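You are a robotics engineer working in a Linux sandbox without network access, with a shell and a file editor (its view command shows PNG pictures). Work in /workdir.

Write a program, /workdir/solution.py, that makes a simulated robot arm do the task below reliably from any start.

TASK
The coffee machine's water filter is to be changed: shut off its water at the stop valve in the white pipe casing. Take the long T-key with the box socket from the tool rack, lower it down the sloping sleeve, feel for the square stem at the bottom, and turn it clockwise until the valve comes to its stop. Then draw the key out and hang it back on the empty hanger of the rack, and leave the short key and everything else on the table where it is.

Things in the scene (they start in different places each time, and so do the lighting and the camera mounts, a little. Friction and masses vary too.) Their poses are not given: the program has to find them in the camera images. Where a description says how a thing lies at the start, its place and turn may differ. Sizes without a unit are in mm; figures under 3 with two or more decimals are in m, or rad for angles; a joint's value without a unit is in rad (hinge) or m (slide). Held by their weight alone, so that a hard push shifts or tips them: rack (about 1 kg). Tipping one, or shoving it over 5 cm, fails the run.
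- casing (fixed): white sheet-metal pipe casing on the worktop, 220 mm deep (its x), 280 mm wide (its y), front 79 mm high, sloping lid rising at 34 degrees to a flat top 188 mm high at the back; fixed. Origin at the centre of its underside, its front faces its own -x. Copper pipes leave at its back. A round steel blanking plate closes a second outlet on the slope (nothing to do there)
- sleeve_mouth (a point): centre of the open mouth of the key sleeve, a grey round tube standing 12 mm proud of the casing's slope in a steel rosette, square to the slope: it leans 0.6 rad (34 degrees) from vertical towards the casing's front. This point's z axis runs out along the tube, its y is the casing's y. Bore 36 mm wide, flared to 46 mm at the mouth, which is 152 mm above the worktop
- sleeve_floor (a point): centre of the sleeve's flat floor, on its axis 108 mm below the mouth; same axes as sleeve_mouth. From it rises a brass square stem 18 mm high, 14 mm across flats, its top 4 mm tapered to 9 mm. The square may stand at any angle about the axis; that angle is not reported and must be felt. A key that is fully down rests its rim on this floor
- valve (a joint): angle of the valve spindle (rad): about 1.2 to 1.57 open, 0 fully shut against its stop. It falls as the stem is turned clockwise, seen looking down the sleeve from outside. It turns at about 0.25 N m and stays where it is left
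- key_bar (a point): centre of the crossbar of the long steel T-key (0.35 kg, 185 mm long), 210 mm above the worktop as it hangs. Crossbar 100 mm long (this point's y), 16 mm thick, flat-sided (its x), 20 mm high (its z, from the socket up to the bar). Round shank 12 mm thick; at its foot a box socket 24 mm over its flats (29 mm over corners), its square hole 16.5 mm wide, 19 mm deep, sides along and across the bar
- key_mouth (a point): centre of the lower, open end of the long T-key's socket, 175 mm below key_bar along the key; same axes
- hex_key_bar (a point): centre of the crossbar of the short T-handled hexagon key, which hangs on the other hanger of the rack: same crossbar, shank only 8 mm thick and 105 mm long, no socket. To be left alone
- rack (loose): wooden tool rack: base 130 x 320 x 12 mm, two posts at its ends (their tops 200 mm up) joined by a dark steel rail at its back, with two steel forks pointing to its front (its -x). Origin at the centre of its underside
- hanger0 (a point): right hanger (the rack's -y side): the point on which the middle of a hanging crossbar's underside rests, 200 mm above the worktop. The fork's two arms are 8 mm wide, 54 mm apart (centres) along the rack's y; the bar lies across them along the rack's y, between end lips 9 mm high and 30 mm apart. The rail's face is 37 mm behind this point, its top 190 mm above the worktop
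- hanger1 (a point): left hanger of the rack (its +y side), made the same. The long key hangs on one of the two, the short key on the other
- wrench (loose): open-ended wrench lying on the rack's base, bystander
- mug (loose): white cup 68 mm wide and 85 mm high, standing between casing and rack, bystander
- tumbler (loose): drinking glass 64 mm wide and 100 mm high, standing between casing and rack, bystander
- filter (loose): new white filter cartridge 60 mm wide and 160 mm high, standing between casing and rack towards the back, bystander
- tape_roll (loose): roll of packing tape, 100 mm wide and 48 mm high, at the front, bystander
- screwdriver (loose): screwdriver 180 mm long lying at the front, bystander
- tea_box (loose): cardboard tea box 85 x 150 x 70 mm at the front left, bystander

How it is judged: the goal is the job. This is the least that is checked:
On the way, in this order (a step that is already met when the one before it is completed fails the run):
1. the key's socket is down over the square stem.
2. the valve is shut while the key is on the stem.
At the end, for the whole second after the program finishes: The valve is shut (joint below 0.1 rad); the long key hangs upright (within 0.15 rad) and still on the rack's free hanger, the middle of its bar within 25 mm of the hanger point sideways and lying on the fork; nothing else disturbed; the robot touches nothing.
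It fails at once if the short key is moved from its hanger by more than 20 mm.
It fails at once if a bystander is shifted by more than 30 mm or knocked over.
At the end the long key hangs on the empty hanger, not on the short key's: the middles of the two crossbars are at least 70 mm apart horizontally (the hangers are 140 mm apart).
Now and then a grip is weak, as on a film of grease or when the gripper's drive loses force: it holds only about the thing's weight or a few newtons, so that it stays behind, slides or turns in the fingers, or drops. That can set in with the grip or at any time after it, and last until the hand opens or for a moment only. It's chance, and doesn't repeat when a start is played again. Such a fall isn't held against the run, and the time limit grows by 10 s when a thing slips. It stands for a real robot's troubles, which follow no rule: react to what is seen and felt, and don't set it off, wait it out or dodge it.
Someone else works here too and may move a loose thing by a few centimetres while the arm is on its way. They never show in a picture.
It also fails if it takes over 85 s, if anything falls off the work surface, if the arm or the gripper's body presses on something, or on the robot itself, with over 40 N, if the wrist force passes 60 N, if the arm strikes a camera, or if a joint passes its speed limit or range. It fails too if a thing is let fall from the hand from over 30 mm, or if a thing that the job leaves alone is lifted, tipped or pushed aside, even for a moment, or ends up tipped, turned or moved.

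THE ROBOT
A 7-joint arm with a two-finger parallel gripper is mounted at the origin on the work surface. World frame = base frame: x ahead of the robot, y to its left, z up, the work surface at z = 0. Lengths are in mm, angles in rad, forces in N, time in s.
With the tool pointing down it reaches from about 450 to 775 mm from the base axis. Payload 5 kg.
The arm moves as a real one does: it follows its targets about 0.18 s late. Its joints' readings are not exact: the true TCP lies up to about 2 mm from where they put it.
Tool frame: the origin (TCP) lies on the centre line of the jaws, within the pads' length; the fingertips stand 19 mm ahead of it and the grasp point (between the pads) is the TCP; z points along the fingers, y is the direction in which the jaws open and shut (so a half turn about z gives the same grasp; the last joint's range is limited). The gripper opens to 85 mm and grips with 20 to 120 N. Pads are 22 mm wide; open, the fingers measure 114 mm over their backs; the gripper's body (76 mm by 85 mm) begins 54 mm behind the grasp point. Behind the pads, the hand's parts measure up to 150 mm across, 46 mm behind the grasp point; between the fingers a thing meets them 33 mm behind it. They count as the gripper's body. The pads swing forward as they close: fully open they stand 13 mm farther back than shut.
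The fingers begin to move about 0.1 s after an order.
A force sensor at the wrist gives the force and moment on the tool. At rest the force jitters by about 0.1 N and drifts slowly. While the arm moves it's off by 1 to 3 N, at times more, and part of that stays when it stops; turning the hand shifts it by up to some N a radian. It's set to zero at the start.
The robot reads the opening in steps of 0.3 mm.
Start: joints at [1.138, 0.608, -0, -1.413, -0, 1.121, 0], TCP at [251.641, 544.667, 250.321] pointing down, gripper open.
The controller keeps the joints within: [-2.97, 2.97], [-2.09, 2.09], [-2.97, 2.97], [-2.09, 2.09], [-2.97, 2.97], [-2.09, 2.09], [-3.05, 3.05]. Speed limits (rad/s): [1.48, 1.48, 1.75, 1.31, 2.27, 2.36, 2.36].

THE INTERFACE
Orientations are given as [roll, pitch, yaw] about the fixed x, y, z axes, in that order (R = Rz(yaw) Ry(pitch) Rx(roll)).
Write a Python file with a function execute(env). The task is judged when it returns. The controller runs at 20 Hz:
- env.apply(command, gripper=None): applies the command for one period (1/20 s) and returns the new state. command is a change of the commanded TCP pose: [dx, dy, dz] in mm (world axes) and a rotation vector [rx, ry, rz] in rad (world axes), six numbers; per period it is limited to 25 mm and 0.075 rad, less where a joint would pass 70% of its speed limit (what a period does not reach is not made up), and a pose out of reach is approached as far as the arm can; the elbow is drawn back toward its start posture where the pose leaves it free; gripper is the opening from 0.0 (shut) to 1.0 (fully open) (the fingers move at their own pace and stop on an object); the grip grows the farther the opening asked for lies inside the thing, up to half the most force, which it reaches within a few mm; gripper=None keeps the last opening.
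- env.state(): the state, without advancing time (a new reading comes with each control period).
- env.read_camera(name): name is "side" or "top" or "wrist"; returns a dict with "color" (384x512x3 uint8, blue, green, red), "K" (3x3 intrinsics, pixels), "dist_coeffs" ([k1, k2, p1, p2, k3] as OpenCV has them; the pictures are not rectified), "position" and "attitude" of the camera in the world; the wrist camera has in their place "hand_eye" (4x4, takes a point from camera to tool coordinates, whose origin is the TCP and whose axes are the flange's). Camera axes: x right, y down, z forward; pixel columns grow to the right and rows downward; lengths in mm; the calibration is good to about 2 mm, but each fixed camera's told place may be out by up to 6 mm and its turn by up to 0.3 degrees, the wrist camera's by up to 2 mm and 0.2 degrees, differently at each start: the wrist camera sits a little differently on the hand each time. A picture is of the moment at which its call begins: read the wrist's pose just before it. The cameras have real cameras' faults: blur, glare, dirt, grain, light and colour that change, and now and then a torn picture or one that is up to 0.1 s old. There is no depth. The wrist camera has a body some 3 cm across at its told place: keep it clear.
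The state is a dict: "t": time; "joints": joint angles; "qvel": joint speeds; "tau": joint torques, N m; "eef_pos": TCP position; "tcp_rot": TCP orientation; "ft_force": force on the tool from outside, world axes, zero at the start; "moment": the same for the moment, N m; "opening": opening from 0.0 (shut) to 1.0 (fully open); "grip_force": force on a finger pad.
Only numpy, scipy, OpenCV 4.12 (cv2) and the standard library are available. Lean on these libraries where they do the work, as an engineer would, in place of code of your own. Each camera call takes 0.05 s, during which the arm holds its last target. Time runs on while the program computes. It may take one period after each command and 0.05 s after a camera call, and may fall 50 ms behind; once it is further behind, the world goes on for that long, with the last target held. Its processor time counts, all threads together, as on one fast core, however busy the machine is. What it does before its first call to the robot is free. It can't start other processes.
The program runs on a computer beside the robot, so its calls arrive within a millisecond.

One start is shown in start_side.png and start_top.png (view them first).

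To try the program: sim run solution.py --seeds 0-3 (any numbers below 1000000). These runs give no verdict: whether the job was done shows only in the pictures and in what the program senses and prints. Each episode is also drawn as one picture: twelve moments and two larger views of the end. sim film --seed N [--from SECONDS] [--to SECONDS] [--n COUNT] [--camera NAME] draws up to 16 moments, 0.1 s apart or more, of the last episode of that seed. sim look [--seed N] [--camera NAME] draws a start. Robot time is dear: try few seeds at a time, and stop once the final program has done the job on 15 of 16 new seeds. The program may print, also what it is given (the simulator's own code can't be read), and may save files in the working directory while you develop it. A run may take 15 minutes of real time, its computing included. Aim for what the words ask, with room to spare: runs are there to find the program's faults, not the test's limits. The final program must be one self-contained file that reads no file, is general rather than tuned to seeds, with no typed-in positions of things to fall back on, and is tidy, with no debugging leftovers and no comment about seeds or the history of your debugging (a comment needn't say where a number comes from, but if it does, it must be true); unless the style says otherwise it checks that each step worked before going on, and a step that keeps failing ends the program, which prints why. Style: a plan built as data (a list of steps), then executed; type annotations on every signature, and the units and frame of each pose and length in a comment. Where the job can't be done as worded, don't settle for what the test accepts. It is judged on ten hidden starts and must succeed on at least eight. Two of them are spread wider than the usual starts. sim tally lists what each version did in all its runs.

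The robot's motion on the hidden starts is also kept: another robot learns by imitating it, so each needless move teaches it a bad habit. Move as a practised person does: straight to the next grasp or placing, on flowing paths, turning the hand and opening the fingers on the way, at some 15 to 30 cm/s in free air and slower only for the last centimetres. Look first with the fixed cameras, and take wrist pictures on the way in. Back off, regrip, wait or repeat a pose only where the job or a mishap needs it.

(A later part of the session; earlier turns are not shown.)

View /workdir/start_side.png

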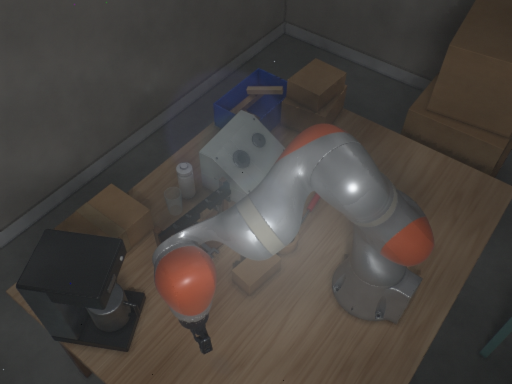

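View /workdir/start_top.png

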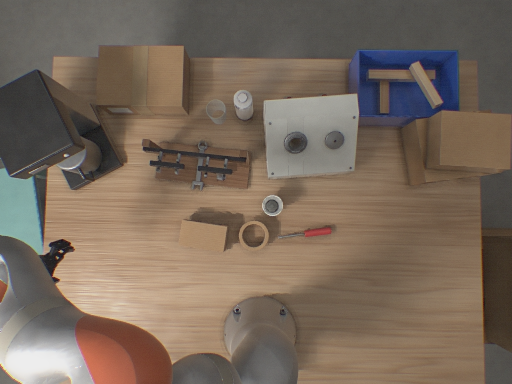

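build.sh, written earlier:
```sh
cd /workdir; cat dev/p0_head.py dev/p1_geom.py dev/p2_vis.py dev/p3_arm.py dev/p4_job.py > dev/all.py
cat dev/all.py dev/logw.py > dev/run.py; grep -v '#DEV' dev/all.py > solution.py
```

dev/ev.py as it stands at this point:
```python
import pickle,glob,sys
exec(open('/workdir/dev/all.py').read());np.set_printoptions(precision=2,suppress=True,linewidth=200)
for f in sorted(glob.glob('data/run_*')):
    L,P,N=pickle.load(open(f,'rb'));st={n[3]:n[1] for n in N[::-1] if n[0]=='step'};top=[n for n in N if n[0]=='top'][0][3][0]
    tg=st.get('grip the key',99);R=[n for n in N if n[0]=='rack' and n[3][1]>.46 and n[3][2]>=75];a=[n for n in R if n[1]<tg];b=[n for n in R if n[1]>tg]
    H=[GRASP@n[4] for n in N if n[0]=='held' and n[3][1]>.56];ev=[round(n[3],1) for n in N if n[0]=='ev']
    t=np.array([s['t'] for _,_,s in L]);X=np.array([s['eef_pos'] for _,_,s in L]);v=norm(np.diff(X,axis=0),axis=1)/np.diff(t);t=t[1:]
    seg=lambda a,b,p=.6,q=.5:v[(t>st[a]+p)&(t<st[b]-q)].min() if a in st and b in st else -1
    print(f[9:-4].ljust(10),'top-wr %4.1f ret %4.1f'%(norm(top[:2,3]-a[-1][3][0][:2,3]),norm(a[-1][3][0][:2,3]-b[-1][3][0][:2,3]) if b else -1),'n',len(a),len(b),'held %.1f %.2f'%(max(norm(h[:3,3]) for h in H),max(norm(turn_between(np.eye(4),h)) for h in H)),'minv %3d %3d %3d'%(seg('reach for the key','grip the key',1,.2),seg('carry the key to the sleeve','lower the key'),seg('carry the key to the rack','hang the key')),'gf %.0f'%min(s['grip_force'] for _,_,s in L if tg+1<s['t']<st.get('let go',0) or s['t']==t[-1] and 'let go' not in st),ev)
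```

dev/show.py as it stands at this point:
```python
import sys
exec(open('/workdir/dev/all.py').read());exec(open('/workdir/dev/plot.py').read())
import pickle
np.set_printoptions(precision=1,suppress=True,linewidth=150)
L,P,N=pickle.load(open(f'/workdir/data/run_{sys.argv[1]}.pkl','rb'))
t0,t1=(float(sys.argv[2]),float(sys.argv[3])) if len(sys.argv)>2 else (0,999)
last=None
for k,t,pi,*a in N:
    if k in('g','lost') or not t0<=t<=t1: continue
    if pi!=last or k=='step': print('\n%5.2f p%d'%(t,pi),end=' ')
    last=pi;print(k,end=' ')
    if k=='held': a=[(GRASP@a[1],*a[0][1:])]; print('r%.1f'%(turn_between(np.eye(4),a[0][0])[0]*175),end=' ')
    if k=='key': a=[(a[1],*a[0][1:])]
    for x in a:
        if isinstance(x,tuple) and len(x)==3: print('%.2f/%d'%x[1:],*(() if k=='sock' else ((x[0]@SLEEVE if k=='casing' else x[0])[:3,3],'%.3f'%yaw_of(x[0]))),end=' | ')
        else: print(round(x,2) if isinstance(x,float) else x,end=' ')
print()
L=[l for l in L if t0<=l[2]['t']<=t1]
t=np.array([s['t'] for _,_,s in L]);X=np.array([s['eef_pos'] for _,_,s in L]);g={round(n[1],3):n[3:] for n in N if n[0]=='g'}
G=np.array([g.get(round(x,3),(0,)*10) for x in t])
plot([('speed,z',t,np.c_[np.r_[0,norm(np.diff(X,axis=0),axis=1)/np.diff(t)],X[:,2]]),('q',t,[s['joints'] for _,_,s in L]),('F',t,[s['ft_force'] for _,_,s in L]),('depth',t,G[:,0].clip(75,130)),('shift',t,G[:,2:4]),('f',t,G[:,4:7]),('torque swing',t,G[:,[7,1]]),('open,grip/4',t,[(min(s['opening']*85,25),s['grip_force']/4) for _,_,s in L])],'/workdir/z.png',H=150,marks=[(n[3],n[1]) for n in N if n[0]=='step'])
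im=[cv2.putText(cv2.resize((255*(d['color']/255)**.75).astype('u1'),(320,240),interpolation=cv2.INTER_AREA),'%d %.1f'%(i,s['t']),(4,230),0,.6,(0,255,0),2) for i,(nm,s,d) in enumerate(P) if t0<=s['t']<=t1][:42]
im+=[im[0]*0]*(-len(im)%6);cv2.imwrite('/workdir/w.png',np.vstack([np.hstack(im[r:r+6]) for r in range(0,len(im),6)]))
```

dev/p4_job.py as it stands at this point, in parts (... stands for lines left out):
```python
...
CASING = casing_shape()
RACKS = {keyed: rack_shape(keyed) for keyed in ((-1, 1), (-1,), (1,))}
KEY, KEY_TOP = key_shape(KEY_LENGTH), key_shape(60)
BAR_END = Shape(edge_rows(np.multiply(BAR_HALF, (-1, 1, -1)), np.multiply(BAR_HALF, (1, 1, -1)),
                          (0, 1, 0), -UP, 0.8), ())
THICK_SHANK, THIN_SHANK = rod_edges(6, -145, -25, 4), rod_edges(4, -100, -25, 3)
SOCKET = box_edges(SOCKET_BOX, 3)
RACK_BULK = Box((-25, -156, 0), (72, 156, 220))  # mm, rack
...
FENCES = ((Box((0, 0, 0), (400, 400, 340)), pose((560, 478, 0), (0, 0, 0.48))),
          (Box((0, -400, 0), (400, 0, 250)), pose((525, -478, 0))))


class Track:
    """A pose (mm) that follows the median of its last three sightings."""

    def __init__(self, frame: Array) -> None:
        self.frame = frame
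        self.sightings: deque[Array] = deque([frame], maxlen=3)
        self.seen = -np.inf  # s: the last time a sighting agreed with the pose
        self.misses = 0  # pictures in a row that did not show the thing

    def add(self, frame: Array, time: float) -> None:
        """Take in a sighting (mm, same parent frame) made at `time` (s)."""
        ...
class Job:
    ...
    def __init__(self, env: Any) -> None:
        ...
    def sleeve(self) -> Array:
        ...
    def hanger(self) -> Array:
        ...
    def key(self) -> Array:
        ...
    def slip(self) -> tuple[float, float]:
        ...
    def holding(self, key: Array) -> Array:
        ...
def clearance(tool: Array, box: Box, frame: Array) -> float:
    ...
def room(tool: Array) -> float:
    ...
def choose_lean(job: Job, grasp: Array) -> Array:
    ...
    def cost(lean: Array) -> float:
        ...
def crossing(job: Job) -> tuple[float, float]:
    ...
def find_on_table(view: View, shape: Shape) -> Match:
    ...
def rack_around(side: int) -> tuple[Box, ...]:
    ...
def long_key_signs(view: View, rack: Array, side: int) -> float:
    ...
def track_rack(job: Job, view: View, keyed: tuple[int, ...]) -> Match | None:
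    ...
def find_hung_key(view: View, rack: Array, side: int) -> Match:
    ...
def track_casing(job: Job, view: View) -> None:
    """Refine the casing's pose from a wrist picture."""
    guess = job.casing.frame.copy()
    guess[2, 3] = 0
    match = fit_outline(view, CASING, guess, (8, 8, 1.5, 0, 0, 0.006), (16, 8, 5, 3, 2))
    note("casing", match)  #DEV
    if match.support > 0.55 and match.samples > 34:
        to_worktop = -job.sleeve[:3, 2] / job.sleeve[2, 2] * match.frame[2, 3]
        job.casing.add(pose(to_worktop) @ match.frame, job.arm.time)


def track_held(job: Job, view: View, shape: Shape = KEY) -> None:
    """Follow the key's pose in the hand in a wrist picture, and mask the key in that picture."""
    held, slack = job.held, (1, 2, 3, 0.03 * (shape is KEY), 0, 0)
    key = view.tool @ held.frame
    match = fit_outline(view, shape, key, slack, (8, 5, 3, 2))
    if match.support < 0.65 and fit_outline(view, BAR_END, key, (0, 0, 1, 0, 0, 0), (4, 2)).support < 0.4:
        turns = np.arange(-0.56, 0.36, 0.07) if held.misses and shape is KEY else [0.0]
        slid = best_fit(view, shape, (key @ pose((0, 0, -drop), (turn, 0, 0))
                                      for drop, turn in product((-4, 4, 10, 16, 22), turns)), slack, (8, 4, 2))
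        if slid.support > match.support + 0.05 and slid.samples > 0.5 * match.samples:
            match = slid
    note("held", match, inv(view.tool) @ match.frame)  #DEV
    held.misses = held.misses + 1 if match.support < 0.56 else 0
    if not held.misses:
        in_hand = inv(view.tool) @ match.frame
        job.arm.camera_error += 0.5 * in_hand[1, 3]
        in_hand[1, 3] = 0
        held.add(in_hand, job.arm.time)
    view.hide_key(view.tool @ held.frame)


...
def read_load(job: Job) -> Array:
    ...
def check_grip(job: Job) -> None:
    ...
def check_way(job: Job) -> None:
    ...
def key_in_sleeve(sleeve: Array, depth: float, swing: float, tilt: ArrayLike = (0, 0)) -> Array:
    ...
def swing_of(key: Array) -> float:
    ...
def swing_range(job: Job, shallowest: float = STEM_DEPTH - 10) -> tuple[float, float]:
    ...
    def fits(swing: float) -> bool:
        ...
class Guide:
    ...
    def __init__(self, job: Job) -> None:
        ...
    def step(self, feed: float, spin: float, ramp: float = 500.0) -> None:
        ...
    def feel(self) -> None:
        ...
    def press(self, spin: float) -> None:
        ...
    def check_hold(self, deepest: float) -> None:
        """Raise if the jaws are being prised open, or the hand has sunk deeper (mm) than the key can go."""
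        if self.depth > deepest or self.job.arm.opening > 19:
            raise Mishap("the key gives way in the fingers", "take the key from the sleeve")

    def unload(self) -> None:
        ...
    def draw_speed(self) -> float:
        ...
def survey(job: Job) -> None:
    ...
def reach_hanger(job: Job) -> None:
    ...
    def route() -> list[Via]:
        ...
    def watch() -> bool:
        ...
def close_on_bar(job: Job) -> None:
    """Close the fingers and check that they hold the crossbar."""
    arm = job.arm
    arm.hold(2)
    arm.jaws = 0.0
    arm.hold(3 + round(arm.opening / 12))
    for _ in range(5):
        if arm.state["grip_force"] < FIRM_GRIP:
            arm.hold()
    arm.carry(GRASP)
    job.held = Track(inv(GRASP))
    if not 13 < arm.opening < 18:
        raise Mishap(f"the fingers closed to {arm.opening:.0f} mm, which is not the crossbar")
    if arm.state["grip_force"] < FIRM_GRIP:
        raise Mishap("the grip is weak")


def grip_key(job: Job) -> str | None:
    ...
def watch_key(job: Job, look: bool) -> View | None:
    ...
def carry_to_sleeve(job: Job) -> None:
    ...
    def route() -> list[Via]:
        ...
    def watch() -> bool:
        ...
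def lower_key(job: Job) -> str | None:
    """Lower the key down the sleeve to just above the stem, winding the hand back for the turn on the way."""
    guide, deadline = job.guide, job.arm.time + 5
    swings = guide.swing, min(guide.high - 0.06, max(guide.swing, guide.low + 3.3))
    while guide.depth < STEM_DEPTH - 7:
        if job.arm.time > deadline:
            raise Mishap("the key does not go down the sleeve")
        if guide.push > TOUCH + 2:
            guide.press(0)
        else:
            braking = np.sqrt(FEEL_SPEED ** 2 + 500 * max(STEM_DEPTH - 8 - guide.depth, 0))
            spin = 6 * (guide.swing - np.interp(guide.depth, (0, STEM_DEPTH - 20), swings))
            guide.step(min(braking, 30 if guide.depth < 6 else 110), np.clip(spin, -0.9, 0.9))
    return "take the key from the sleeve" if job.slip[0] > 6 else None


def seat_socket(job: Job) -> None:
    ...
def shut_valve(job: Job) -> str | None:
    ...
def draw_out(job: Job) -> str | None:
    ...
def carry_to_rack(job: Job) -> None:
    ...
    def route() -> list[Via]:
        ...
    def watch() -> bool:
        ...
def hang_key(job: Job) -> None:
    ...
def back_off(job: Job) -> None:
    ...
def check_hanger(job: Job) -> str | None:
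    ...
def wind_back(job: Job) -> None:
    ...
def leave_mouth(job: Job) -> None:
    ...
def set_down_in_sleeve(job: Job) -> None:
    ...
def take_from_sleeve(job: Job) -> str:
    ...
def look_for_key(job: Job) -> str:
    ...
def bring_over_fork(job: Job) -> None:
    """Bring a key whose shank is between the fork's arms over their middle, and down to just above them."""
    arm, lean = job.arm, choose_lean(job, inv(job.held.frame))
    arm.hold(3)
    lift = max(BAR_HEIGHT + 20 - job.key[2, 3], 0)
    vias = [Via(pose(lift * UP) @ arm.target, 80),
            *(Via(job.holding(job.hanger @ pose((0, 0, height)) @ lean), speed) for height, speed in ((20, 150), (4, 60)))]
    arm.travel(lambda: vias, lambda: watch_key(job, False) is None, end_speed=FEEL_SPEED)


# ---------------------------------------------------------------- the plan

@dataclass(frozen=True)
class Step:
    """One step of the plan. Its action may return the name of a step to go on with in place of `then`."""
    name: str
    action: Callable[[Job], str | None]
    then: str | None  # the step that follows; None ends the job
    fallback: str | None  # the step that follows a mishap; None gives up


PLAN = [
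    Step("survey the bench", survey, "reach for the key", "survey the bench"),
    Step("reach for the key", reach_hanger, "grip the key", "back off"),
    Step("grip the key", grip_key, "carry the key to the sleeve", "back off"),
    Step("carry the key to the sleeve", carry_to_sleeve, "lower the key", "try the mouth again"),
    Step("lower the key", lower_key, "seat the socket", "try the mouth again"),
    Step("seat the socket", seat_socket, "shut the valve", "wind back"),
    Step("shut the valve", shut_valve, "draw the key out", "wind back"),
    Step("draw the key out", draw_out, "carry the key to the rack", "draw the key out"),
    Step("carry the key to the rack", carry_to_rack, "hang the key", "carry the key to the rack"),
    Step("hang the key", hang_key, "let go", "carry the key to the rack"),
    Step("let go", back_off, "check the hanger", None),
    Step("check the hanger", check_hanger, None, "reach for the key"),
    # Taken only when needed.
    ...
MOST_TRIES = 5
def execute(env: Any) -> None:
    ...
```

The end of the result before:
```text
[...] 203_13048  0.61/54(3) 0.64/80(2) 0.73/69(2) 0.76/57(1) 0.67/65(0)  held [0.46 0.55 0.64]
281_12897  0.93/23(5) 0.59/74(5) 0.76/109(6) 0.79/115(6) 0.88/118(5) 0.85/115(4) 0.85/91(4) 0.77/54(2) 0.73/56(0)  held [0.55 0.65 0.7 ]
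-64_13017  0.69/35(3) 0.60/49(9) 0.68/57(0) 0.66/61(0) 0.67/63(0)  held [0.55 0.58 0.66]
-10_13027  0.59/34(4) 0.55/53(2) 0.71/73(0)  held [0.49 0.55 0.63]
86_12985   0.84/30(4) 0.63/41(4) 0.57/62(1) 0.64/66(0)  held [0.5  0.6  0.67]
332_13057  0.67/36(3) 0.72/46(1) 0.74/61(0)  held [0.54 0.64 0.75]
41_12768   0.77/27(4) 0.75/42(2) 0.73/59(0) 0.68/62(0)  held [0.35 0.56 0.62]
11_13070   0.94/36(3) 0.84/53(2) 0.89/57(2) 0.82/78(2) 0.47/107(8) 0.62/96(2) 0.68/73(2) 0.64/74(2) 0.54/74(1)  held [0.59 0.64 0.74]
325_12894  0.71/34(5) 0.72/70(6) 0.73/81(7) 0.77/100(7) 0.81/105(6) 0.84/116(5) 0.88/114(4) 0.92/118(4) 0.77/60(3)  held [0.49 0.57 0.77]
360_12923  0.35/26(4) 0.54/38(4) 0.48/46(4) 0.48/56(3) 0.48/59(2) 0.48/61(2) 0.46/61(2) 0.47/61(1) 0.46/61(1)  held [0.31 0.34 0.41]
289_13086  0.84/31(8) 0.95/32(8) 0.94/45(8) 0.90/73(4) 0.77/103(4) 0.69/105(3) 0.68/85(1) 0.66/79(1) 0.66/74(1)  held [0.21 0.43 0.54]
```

```bash
cd /workdir && cat > dev/ov.py <<'E'
import pickle,sys
exec(open('/workdir/dev/all.py').read())
L,P,N=pickle.load(open(f'data/run_{sys.argv[1]}.pkl','rb'));ims=[]
for i in map(int,sys.argv[2:]):
    nm,s,d=P[i];tool=pose_rpy(s['eef_pos'],s['tcp_rot']);v=View(d,tool,s['opening']*85)
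    im=cv2.resize(np.clip(v.image-12,0,255).astype('u1'),None,fx=2,fy=2,interpolation=cv2.INTER_CUBIC);im=(255*(im/255)**1.6).astype('u1')
    for n in N:
        if n[2]==i and n[0] in('casing','held','rest'):
            sh=CASING if n[0]=='casing' else KEY;fr=n[3][0]
            for p in v.pixels(place(fr,v.outline(sh,fr)[:,:3])): cv2.circle(im,tuple(np.round(p*2+.5).astype(int)),1,(0,0,255) if sh is KEY else (0,160,0),-1)
    ims.append(im[:,250:850])
cv2.imwrite('w.png',np.hstack(ims))
E
python3 dev/ov.py 360_12923 12 24 43
```

View /workdir/w.png

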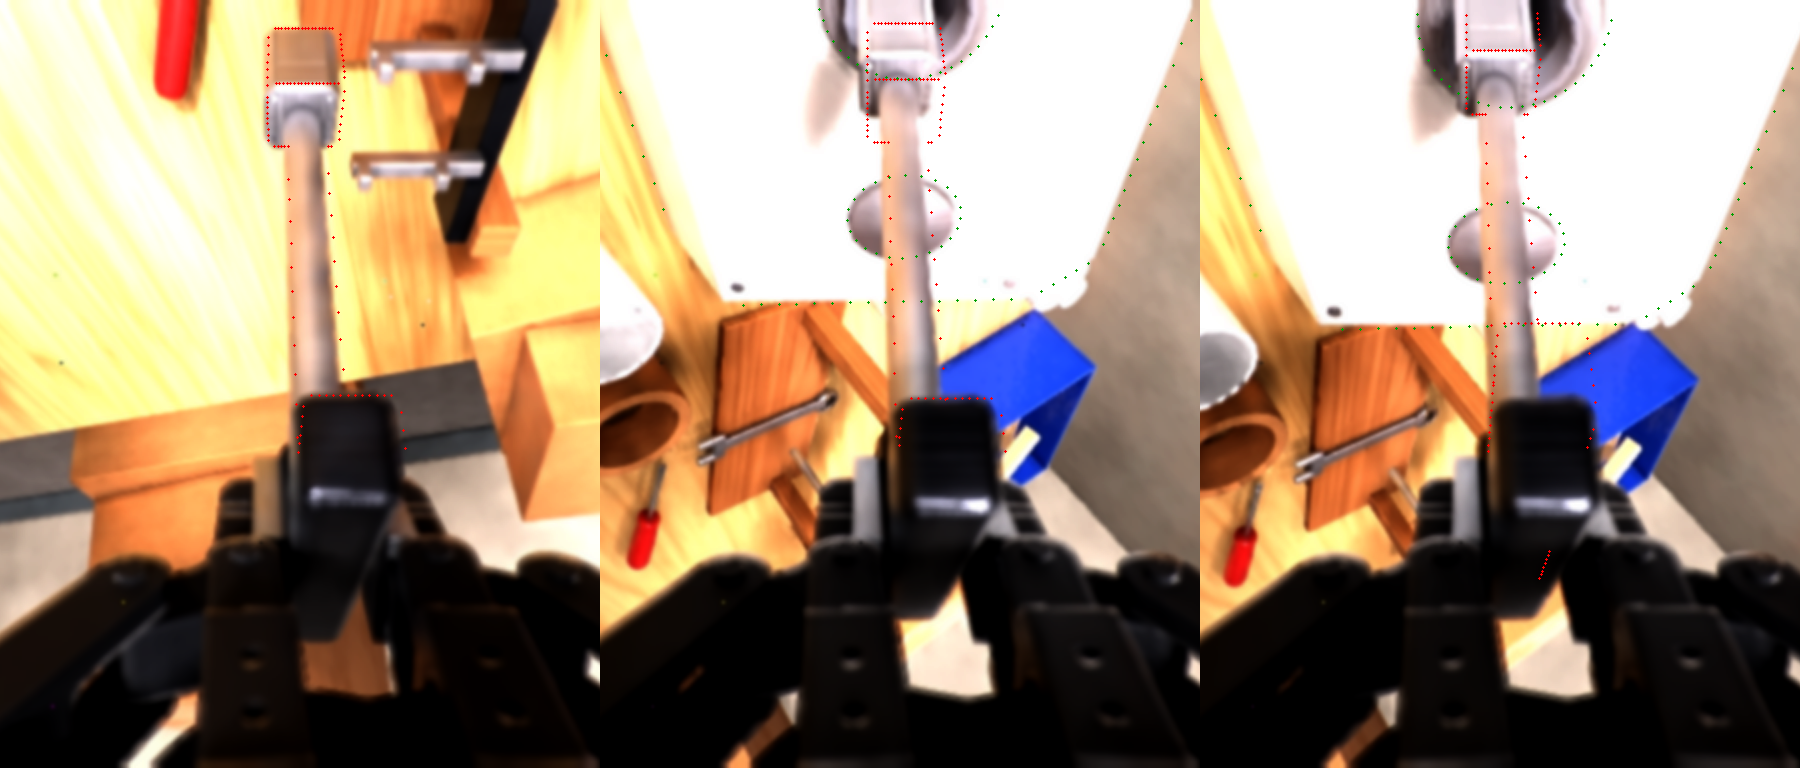

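```bash
cd /workdir && python3 - <<'E'
exec(open('dev/ed.py').read()); R=F('p4_job.py')
R.between('def track_held','    note("held"','''def track_held(job: Job, view: View, shape: Shape = KEY) -> None:
    """Follow the key's pose in the hand in a wrist picture, and mask the key in that picture."""
    held, slack = job.held, (1, 2, 3, 0.03 * (shape is KEY), 0, 0)
    key = view.tool @ held.frame
    match = fit_outline(view, shape, key, slack, (8, 5, 3, 2))
    if match.support < 0.65:
        slid = fit_outline(view, BAR_END, key, (0, 0, 1, 0, 0, 0), (4, 2)).support < 0.4
        drops = (-5, 5, 12, 19) if slid else (0,)  # mm down the key
        turns = (0,) if shape is not KEY else np.arange(-0.5, 0.35, 0.07) if held.misses else (-0.07, 0, 0.07)  # rad
        guesses = (key @ pose((0, 0, -drop), (turn, 0, 0)) for drop, turn in product(drops, turns))
        moved = best_fit(view, shape, guesses, slack, (8, 4, 2))
        if moved.support > match.support + 0.05 and moved.samples > 0.5 * match.samples:
            match = moved
''')
R('match.support > 0.55 and match.samples > 34','match.support > 0.42 and match.samples > 34')
E
sh dev/build.sh
cat > dev/rh.py <<'E'
import pickle,sys,glob,time,types
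exec(open('/workdir/dev/all.py').read());np.set_printoptions(precision=2,suppress=True,linewidth=220);cv2.setNumThreads(1)
for f in sorted(glob.glob('data/run_*')):
    L,P,N=pickle.load(open(f,'rb'));out=[];step=None;T=[]
    job=types.SimpleNamespace(held=Track(inv(GRASP)),arm=types.SimpleNamespace(camera_error=0.,time=0))
    for n in N:
        if n[0]=='step':
            step=n[3]
            if step in('grip the key','take the key from the sleeve'): job.held=Track(inv(GRASP))
        if n[0]=='held':
            nm,s,d=P[n[2]];tool=pose_rpy(s['eef_pos'],s['tcp_rot'])
            v=View({**d,'hand_eye':pose((0,-job.arm.camera_error,0))@d['hand_eye']},tool,s['opening']*85)
            got=[]
            def note(k,m,h): got.append((m,GRASP@h))
            t=time.process_time();track_held(job,v,KEY_TOP if step=='draw the key out' else KEY);T.append(time.process_time()-t)
            m,h=got[0];H=GRASP@job.held.frame
            out.append((m.support,h[2,3],turn_between(np.eye(4),h)[0],H[2,3],turn_between(np.eye(4),H)[0],m.samples))
    if not out: continue
    o=np.array(out);ok=o[:,0]>.56
    print(f[9:-4].ljust(10),'ok %d/%d'%(ok.sum(),len(o)),'raw max %.1f %.2f'%(abs(o[ok,1]).max(),abs(o[ok,2]).max()),'track max %.1f %.2f'%(abs(o[:,3]).max(),abs(o[:,4]).max()),'ms %.0f %.0f'%(np.median(T)*1e3,max(T)*1e3))
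    if f[9:-4] in sys.argv: print(o.T)
E
python3 dev/rh.py 360_12923 289_13086
```

```text
-10_13027  ok 23/26 raw max 2.5 0.03 track max 1.6 0.01 ms 8 23
-64_13017  ok 30/32 raw max 2.4 0.01 track max 2.3 0.01 ms 8 23
11_13070   ok 27/27 raw max 1.2 0.01 track max 1.2 0.01 ms 3 9
135_13062  ok 23/25 raw max 2.1 0.01 track max 1.6 0.00 ms 3 22
156_13042  ok 21/28 raw max 4.9 0.03 track max 1.1 0.01 ms 8 80
159_12970  ok 29/29 raw max 1.9 0.01 track max 1.7 0.01 ms 3 9
165_13057  ok 30/30 raw max 1.4 0.01 track max 1.3 0.01 ms 3 8
203_13048  ok 24/30 raw max 7.3 0.08 track max 4.3 0.03 ms 8 79
230_12927  ok 26/27 raw max 1.8 0.01 track max 1.6 0.01 ms 3 22
248_12954  ok 22/23 raw max 2.2 0.02 track max 2.1 0.02 ms 3 22
281_12897  ok 22/22 raw max 11.0 0.08 track max 5.5 0.04 ms 3 22
289_13086  ok 31/40 raw max 6.9 0.01 track max 6.7 0.01 ms 7 77
[[  0.68   0.6    0.71   0.78   0.74   0.75   0.81   0.83   0.78   0.72   0.75   0.75   0.75   0.76   0.21   0.42   0.57   0.71   0.62   0.66   0.7    0.61   0.65   0.6    0.63   0.62   0.62   0.6    0.59   0.55   0.6
    0.61   0.63   0.6    0.49   0.41   0.53   0.45   0.35   0.37]
 [ -0.69  -0.4   -0.75  -0.94  -1.24  -1.01  -1.21  -1.44  -1.4   -1.58  -1.56  -1.79  -1.85  -1.95  -3.07  -1.49   6.72   6.92   6.56   6.82   6.78   6.28   6.25   5.94   5.94   5.75   5.85   5.91   5.81   5.52   5.47
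    5.9    5.81   5.5    5.9    5.36  12.89   5.02   6.03   6.11]
 [ -0.01  -0.01  -0.01  -0.01  -0.01  -0.01  -0.01  -0.01  -0.01  -0.    -0.    -0.    -0.    -0.    -0.    -0.     0.    -0.    -0.    -0.    -0.     0.01   0.01   0.01   0.01   0.01   0.01  -0.     0.01   0.    -0.
   -0.    -0.    -0.    -0.     0.     0.05  -0.47  -0.    -0.  ]
 [ -0.35  -0.42  -0.48  -0.76  -0.94  -1.14  -1.17  -1.16  -1.42  -1.42  -1.57  -1.57  -1.79  -1.85  -1.85  -0.     3.36   6.59   6.63   6.62   6.75   6.75   6.29   6.24   5.94   5.94   5.85   5.75   5.81   5.81   5.81
    5.73   5.77   5.77   5.77   5.77   5.77   5.77   5.77   5.77]
 [ -0.01  -0.01  -0.01  -0.01  -0.01  -0.01  -0.01  -0.01  -0.01  -0.01  -0.    -0.    -0.    -0.    -0.     0.     0.     0.    -0.    -0.    -0.    -0.     0.01   0.01   0.01   0.01   0.01   0.01   0.01   0.01  -0.
   -0.    -0.    -0.    -0.    -0.    -0.    -0.    -0.    -0.  ]
 [115.   116.   116.   116.   116.   116.   116.   116.   116.   116.   116.   116.   116.   116.    28.    26.    23.    21.    22.    20.    21.   110.   109.   109.   109.   109.   109.   110.   110.   109.   109.
  111.   111.   109.   109.   109.   101.   112.   109.   109.  ]]
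325_12894  ok 34/34 raw max 2.8 0.05 track max 2.6 0.04 ms 2 8
332_13057  ok 27/28 raw max 1.7 0.01 track max 1.6 0.01 ms 2 21
333_13048  ok 23/32 raw max 0.7 0.02 track max 0.5 0.01 ms 7 21
360_12923  ok 4/35 raw max 1.4 0.03 track max 1.0 0.00 ms 21 78
[[  0.52   0.63   0.63   0.71   0.64   0.52   0.51   0.46   0.47   0.37   0.47   0.53   0.53   0.49   0.44   0.43   0.42   0.41   0.41   0.41   0.4    0.35   0.33   0.35   0.32   0.41   0.4    0.42   0.43   0.32   0.34
    0.4    0.34   0.36   0.35]
 [ -0.08  -0.36  -0.96  -0.27  -1.45  -5.56  -1.35  -6.33  -5.7    0.03  -2.32  -2.28  -2.23  -2.28  -2.25  -2.26  -2.28  -2.33  -2.33  -2.33  -2.32  -0.36   0.02  -0.34  -0.4   -2.3  -19.29 -19.81 -19.33  -0.44  -0.11
  -18.38  -0.43  -0.34  -0.14]
 [ -0.    -0.    -0.01  -0.     0.03   0.06   0.06   0.05   0.06   0.01   0.07   0.07   0.07   0.07   0.07   0.07   0.07   0.07   0.07   0.07   0.07   0.01   0.     0.01   0.01   0.07  -0.01  -0.01  -0.01   0.01  -0.
    0.     0.01   0.01  -0.  ]
 [ -0.    -0.18  -0.36  -0.42  -0.96  -0.96  -0.96  -0.96  -0.96  -0.96  -0.96  -0.96  -0.96  -0.96  -0.96  -0.96  -0.96  -0.96  -0.96  -0.96  -0.96  -0.96  -0.96  -0.96  -0.96  -0.96  -0.96  -0.96  -0.96  -0.96  -0.96
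   -0.96  -0.96  -0.96  -0.96]
 [  0.    -0.    -0.    -0.    -0.    -0.    -0.    -0.    -0.    -0.    -0.    -0.    -0.    -0.    -0.    -0.    -0.    -0.    -0.    -0.    -0.    -0.    -0.    -0.    -0.    -0.    -0.    -0.    -0.    -0.    -0.
   -0.    -0.    -0.    -0.  ]
 [116.   116.   117.   116.    96.    96.    97.    99.    99.   117.    97.    97.    97.    97.    97.    97.    97.    97.    97.    97.    97.   117.   117.   117.   117.    97.   128.   128.   128.   117.   117.
  128.   117.   117.   117.  ]]
41_12768   ok 23/28 raw max 1.2 0.01 track max 1.2 0.01 ms 7 22
66_13098   ok 24/25 raw max 3.8 0.01 track max 3.7 0.01 ms 3 22
82_13101   ok 28/28 raw max 2.2 0.01 track max 2.1 0.01 ms 3 8
86_12985   ok 22/26 raw max 4.8 0.03 track max 1.8 0.01 ms 3 21
```

```bash
cd /workdir && python3 - <<'E'
exec(open('dev/ed.py').read()); R=F('p4_job.py')
R.between('def track_held','        in_hand = inv','''def track_held(job: Job, view: View, shape: Shape = KEY) -> None:
    """Follow the key's pose in the hand in a wrist picture, and mask the key in that picture."""
    def bar_shows(key: Array) -> bool:
        return fit_outline(view, BAR_END, key, (0, 0, 1, 0, 0, 0), (4, 2)).support > 0.4

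    held, slack = job.held, (1, 2, 3, 0.03 * (shape is KEY), 0, 0)
    key = view.tool @ held.frame
    match = fit_outline(view, shape, key, slack, (8, 5, 3, 2))
    found = match.support > (0.4 if bar_shows(match.frame) else 0.56)
    if match.support < 0.65:
        drops = (0,) if bar_shows(key) else (-5, 3, 11, 19)  # mm down the key
        turns = (0,) if shape is not KEY else np.arange(-0.49, 0.3, 0.07) if held.misses else (-0.07, 0, 0.07)  # rad
        guesses = (key @ pose((0, 0, -drop), (turn, 0, 0)) for drop, turn in product(drops, turns))
        moved = best_fit(view, shape, guesses, slack, (8, 4, 2))
        least = max(match.support + 0.06, 0.4 if norm(moved.frame[:3, 3] - key[:3, 3]) < 6 else 0.56)
        if moved.support > least and moved.samples > 0.5 * match.samples and bar_shows(moved.frame):
            match, found = moved, True
    note("held", match, inv(view.tool) @ match.frame, found)  #DEV
    held.misses = 0 if found else held.misses + 1
    if found:
''')
R('''    def __init__(self, frame: Array) -> None:
        self.frame = frame
        self.sightings: deque[Array] = deque([frame], maxlen=3)''','''    def __init__(self, frame: Array, weight: int = 1) -> None:
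        """Start at `frame` (mm, parent frame), which counts for `weight` sightings."""
        self.frame = frame
        self.sightings: deque[Array] = deque([frame] * weight, maxlen=3)''')
R('job.held = Track(inv(GRASP))','job.held = Track(inv(GRASP), weight=2)')
E
sh dev/build.sh
cat > dev/rh.py <<'E'
import pickle,sys,glob,time,types
exec(open('/workdir/dev/all.py').read());np.set_printoptions(precision=2,suppress=True,linewidth=220);cv2.setNumThreads(1)
def replay(P,items,start,err=0.):
    global note
    job=types.SimpleNamespace(held=Track(start,2),arm=types.SimpleNamespace(camera_error=err,time=0));out=[]
    for step,i in items:
        if i is None: job.held=Track(inv(GRASP),2);continue
        nm,s,d=P[i];tool=pose_rpy(s['eef_pos'],s['tcp_rot'])
        v=View({**d,'hand_eye':pose((0,-job.arm.camera_error,0))@d['hand_eye']},tool,s['opening']*85)
        got=[]
        def note(k,m,h,f): got.append((m,GRASP@h,f))
        t=time.process_time();track_held(job,v,KEY_TOP if step=='draw the key out' else KEY);t=time.process_time()-t
        m,h,f=got[0];H=GRASP@job.held.frame
        out.append((m.support,h[2,3],turn_between(np.eye(4),h)[0],H[2,3],turn_between(np.eye(4),H)[0],f,t,norm(place(H,KEY_TIP)-KEY_TIP)))
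    return np.array(out),job
tot=[]
for f in sorted(glob.glob('data/run_*')):
    L,P,N=pickle.load(open(f,'rb'));items=[]
    for n in N:
        if n[0]=='step':
            step=n[3]
            if step in('grip the key','take the key from the sleeve'): items.append((step,None))
        if n[0]=='held': items.append((step,n[2]))
    if len(items)<5: continue
    o,job=replay(P,items,inv(GRASP));ok=o[:,5]>0
    c=[x for x in items if x[0]=='carry the key to the sleeve'][-5:]
    res=[replay(P,c,inv(GRASP)@pose((0,0,dz),(tu,0,0)),job.arm.camera_error)[0][-1,7] for dz,tu in((0,.06),(0,-.06),(3,-.15),(0,.2),(7,0),(14,0),(10,-.1))];tot.append(res)
    print(f[9:-4].ljust(10),'ok %d/%d'%(ok.sum(),len(o)),'raw max %4.1f %.2f'%(abs(o[ok,1]).max(),abs(o[ok,2]).max()),'track max %.1f %.2f'%(abs(o[:,3]).max(),abs(o[:,4]).max()),'ms %2.0f %2.0f'%(np.median(o[:,6])*1e3,max(o[:,6])*1e3),np.round(res))
    if f[9:-4] in sys.argv: print(o.T[:6])
print((np.array(tot)<6).mean(0))
E
python3 dev/rh.py 360_12923
```

```text
-10_13027  ok 26/26 raw max  2.5 0.03 track max 1.6 0.01 ms  8 10 [ 2.  1. 22. 20.  7. 14.  4.]
-64_13017  ok 32/32 raw max  2.5 0.01 track max 2.4 0.01 ms  8 22 [ 2.  1.  1. 30.  7. 14.  2.]
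11_13070   ok 27/27 raw max  1.2 0.01 track max 1.2 0.01 ms  3  8 [ 1.  2. 22. 21.  4.  4. 20.]
135_13062  ok 25/25 raw max  2.1 0.01 track max 1.7 0.01 ms  3  9 [ 1.  1.  2. 20.  9. 14.  2.]
156_13042  ok 27/28 raw max  1.7 0.01 track max 1.5 0.01 ms  8 22 [ 6.  1.  1. 23.  7. 14. 18.]
159_12970  ok 29/29 raw max  1.9 0.01 track max 1.7 0.01 ms  3  9 [ 7.  1. 22. 19.  7. 14.  2.]
165_13057  ok 30/30 raw max  1.4 0.01 track max 1.3 0.01 ms  3  9 [ 2.  1.  1. 20.  2.  1.  2.]
203_13048  ok 29/30 raw max  4.3 0.03 track max 4.0 0.03 ms  9 25 [ 3.  4. 23.  2.  3. 14.  5.]
230_12927  ok 27/27 raw max  1.8 0.01 track max 1.6 0.01 ms  8  9 [ 1.  1.  2. 19.  6. 14.  2.]
248_12954  ok 23/23 raw max  2.2 0.02 track max 2.0 0.02 ms  3 11 [ 4.  4. 17. 36.  4.  2.  4.]
281_12897  ok 22/22 raw max 10.7 0.08 track max 3.0 0.01 ms  3 25 [ 3.  3. 24.  3.  3.  3. 21.]
289_13086  ok 35/40 raw max  6.8 0.08 track max 6.8 0.01 ms  8 23 [ 2.  2. 22. 19.  2.  1.  2.]
325_12894  ok 34/34 raw max  2.9 0.04 track max 2.7 0.04 ms  3  9 [ 1.  1. 20. 21.  1. 14.  1.]
332_13057  ok 28/28 raw max  1.7 0.01 track max 1.6 0.01 ms  3 23 [ 5.  2. 27.  1.  6.  4.  2.]
333_13048  ok 31/32 raw max  0.7 0.02 track max 0.5 0.01 ms  8 20 [2. 1. 5. 6. 7. 1. 2.]
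360_12923  ok 34/35 raw max  2.7 0.07 track max 2.7 0.07 ms  8 24 [13. 13. 27. 39.  7. 14. 21.]
[[ 0.52  0.63  0.64  0.71  0.64  0.57  0.55  0.57  0.51  0.45  0.5   0.47  0.53  0.53  0.48  0.5   0.51  0.51  0.49  0.5   0.52  0.53  0.49  0.47  0.45  0.49  0.45  0.47  0.46  0.44  0.46  0.48  0.45  0.45  0.45]
 [-0.08 -0.36 -0.88 -0.26 -1.44 -2.58 -2.23 -2.28 -2.56 -2.56 -2.66 -2.62 -2.59 -2.61 -2.57 -2.59 -2.62 -2.65 -2.7  -2.66 -2.64 -2.62 -2.57 -2.51 -2.45 -2.44 -2.42 -2.4  -2.39 -2.35 -2.33 -2.35 -2.26 -2.29 -2.27]
 [-0.   -0.   -0.01 -0.    0.03  0.07  0.07  0.07  0.07  0.07  0.07  0.07  0.07  0.07  0.07  0.07  0.07  0.07  0.07  0.07  0.07  0.07  0.07  0.07  0.07  0.07  0.07  0.07  0.07  0.07  0.07  0.07  0.07  0.07  0.07]
 [-0.   -0.   -0.36 -0.42 -0.88 -1.44 -2.23 -2.3  -2.3  -2.51 -2.56 -2.61 -2.62 -2.59 -2.58 -2.59 -2.59 -2.64 -2.65 -2.65 -2.65 -2.64 -2.62 -2.57 -2.51 -2.45 -2.45 -2.41 -2.4  -2.39 -2.34 -2.34 -2.33 -2.29 -2.26]
 [ 0.   -0.   -0.   -0.   -0.    0.03  0.07  0.07  0.07  0.07  0.07  0.07  0.07  0.07  0.07  0.07  0.07  0.07  0.07  0.07  0.07  0.07  0.07  0.07  0.07  0.07  0.07  0.07  0.07  0.07  0.07  0.07  0.07  0.07  0.07]
 [ 0.    1.    1.    1.    1.    1.    1.    1.    1.    1.    1.    1.    1.    1.    1.    1.    1.    1.    1.    1.    1.    1.    1.    1.    1.    1.    1.    1.    1.    1.    1.    1.    1.    1.    1.  ]]
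41_12768   ok 28/28 raw max  1.4 0.06 track max 1.4 0.01 ms  9 10 [ 1.  1. 22. 19.  9.  1.  1.]
66_13098   ok 25/25 raw max  4.0 0.01 track max 3.7 0.01 ms  3  9 [ 1.  1.  1. 18.  8.  1. 12.]
82_13101   ok 28/28 raw max  2.2 0.01 track max 2.1 0.01 ms  3  9 [ 2.  2.  2. 23.  7. 14.  9.]
86_12985   ok 26/26 raw max  2.4 0.01 track max 2.2 0.01 ms  4 23 [ 2.  1. 26. 19.  6.  1.  2.]
[0.9  0.95 0.4  0.15 0.4  0.5  0.7 ]
```

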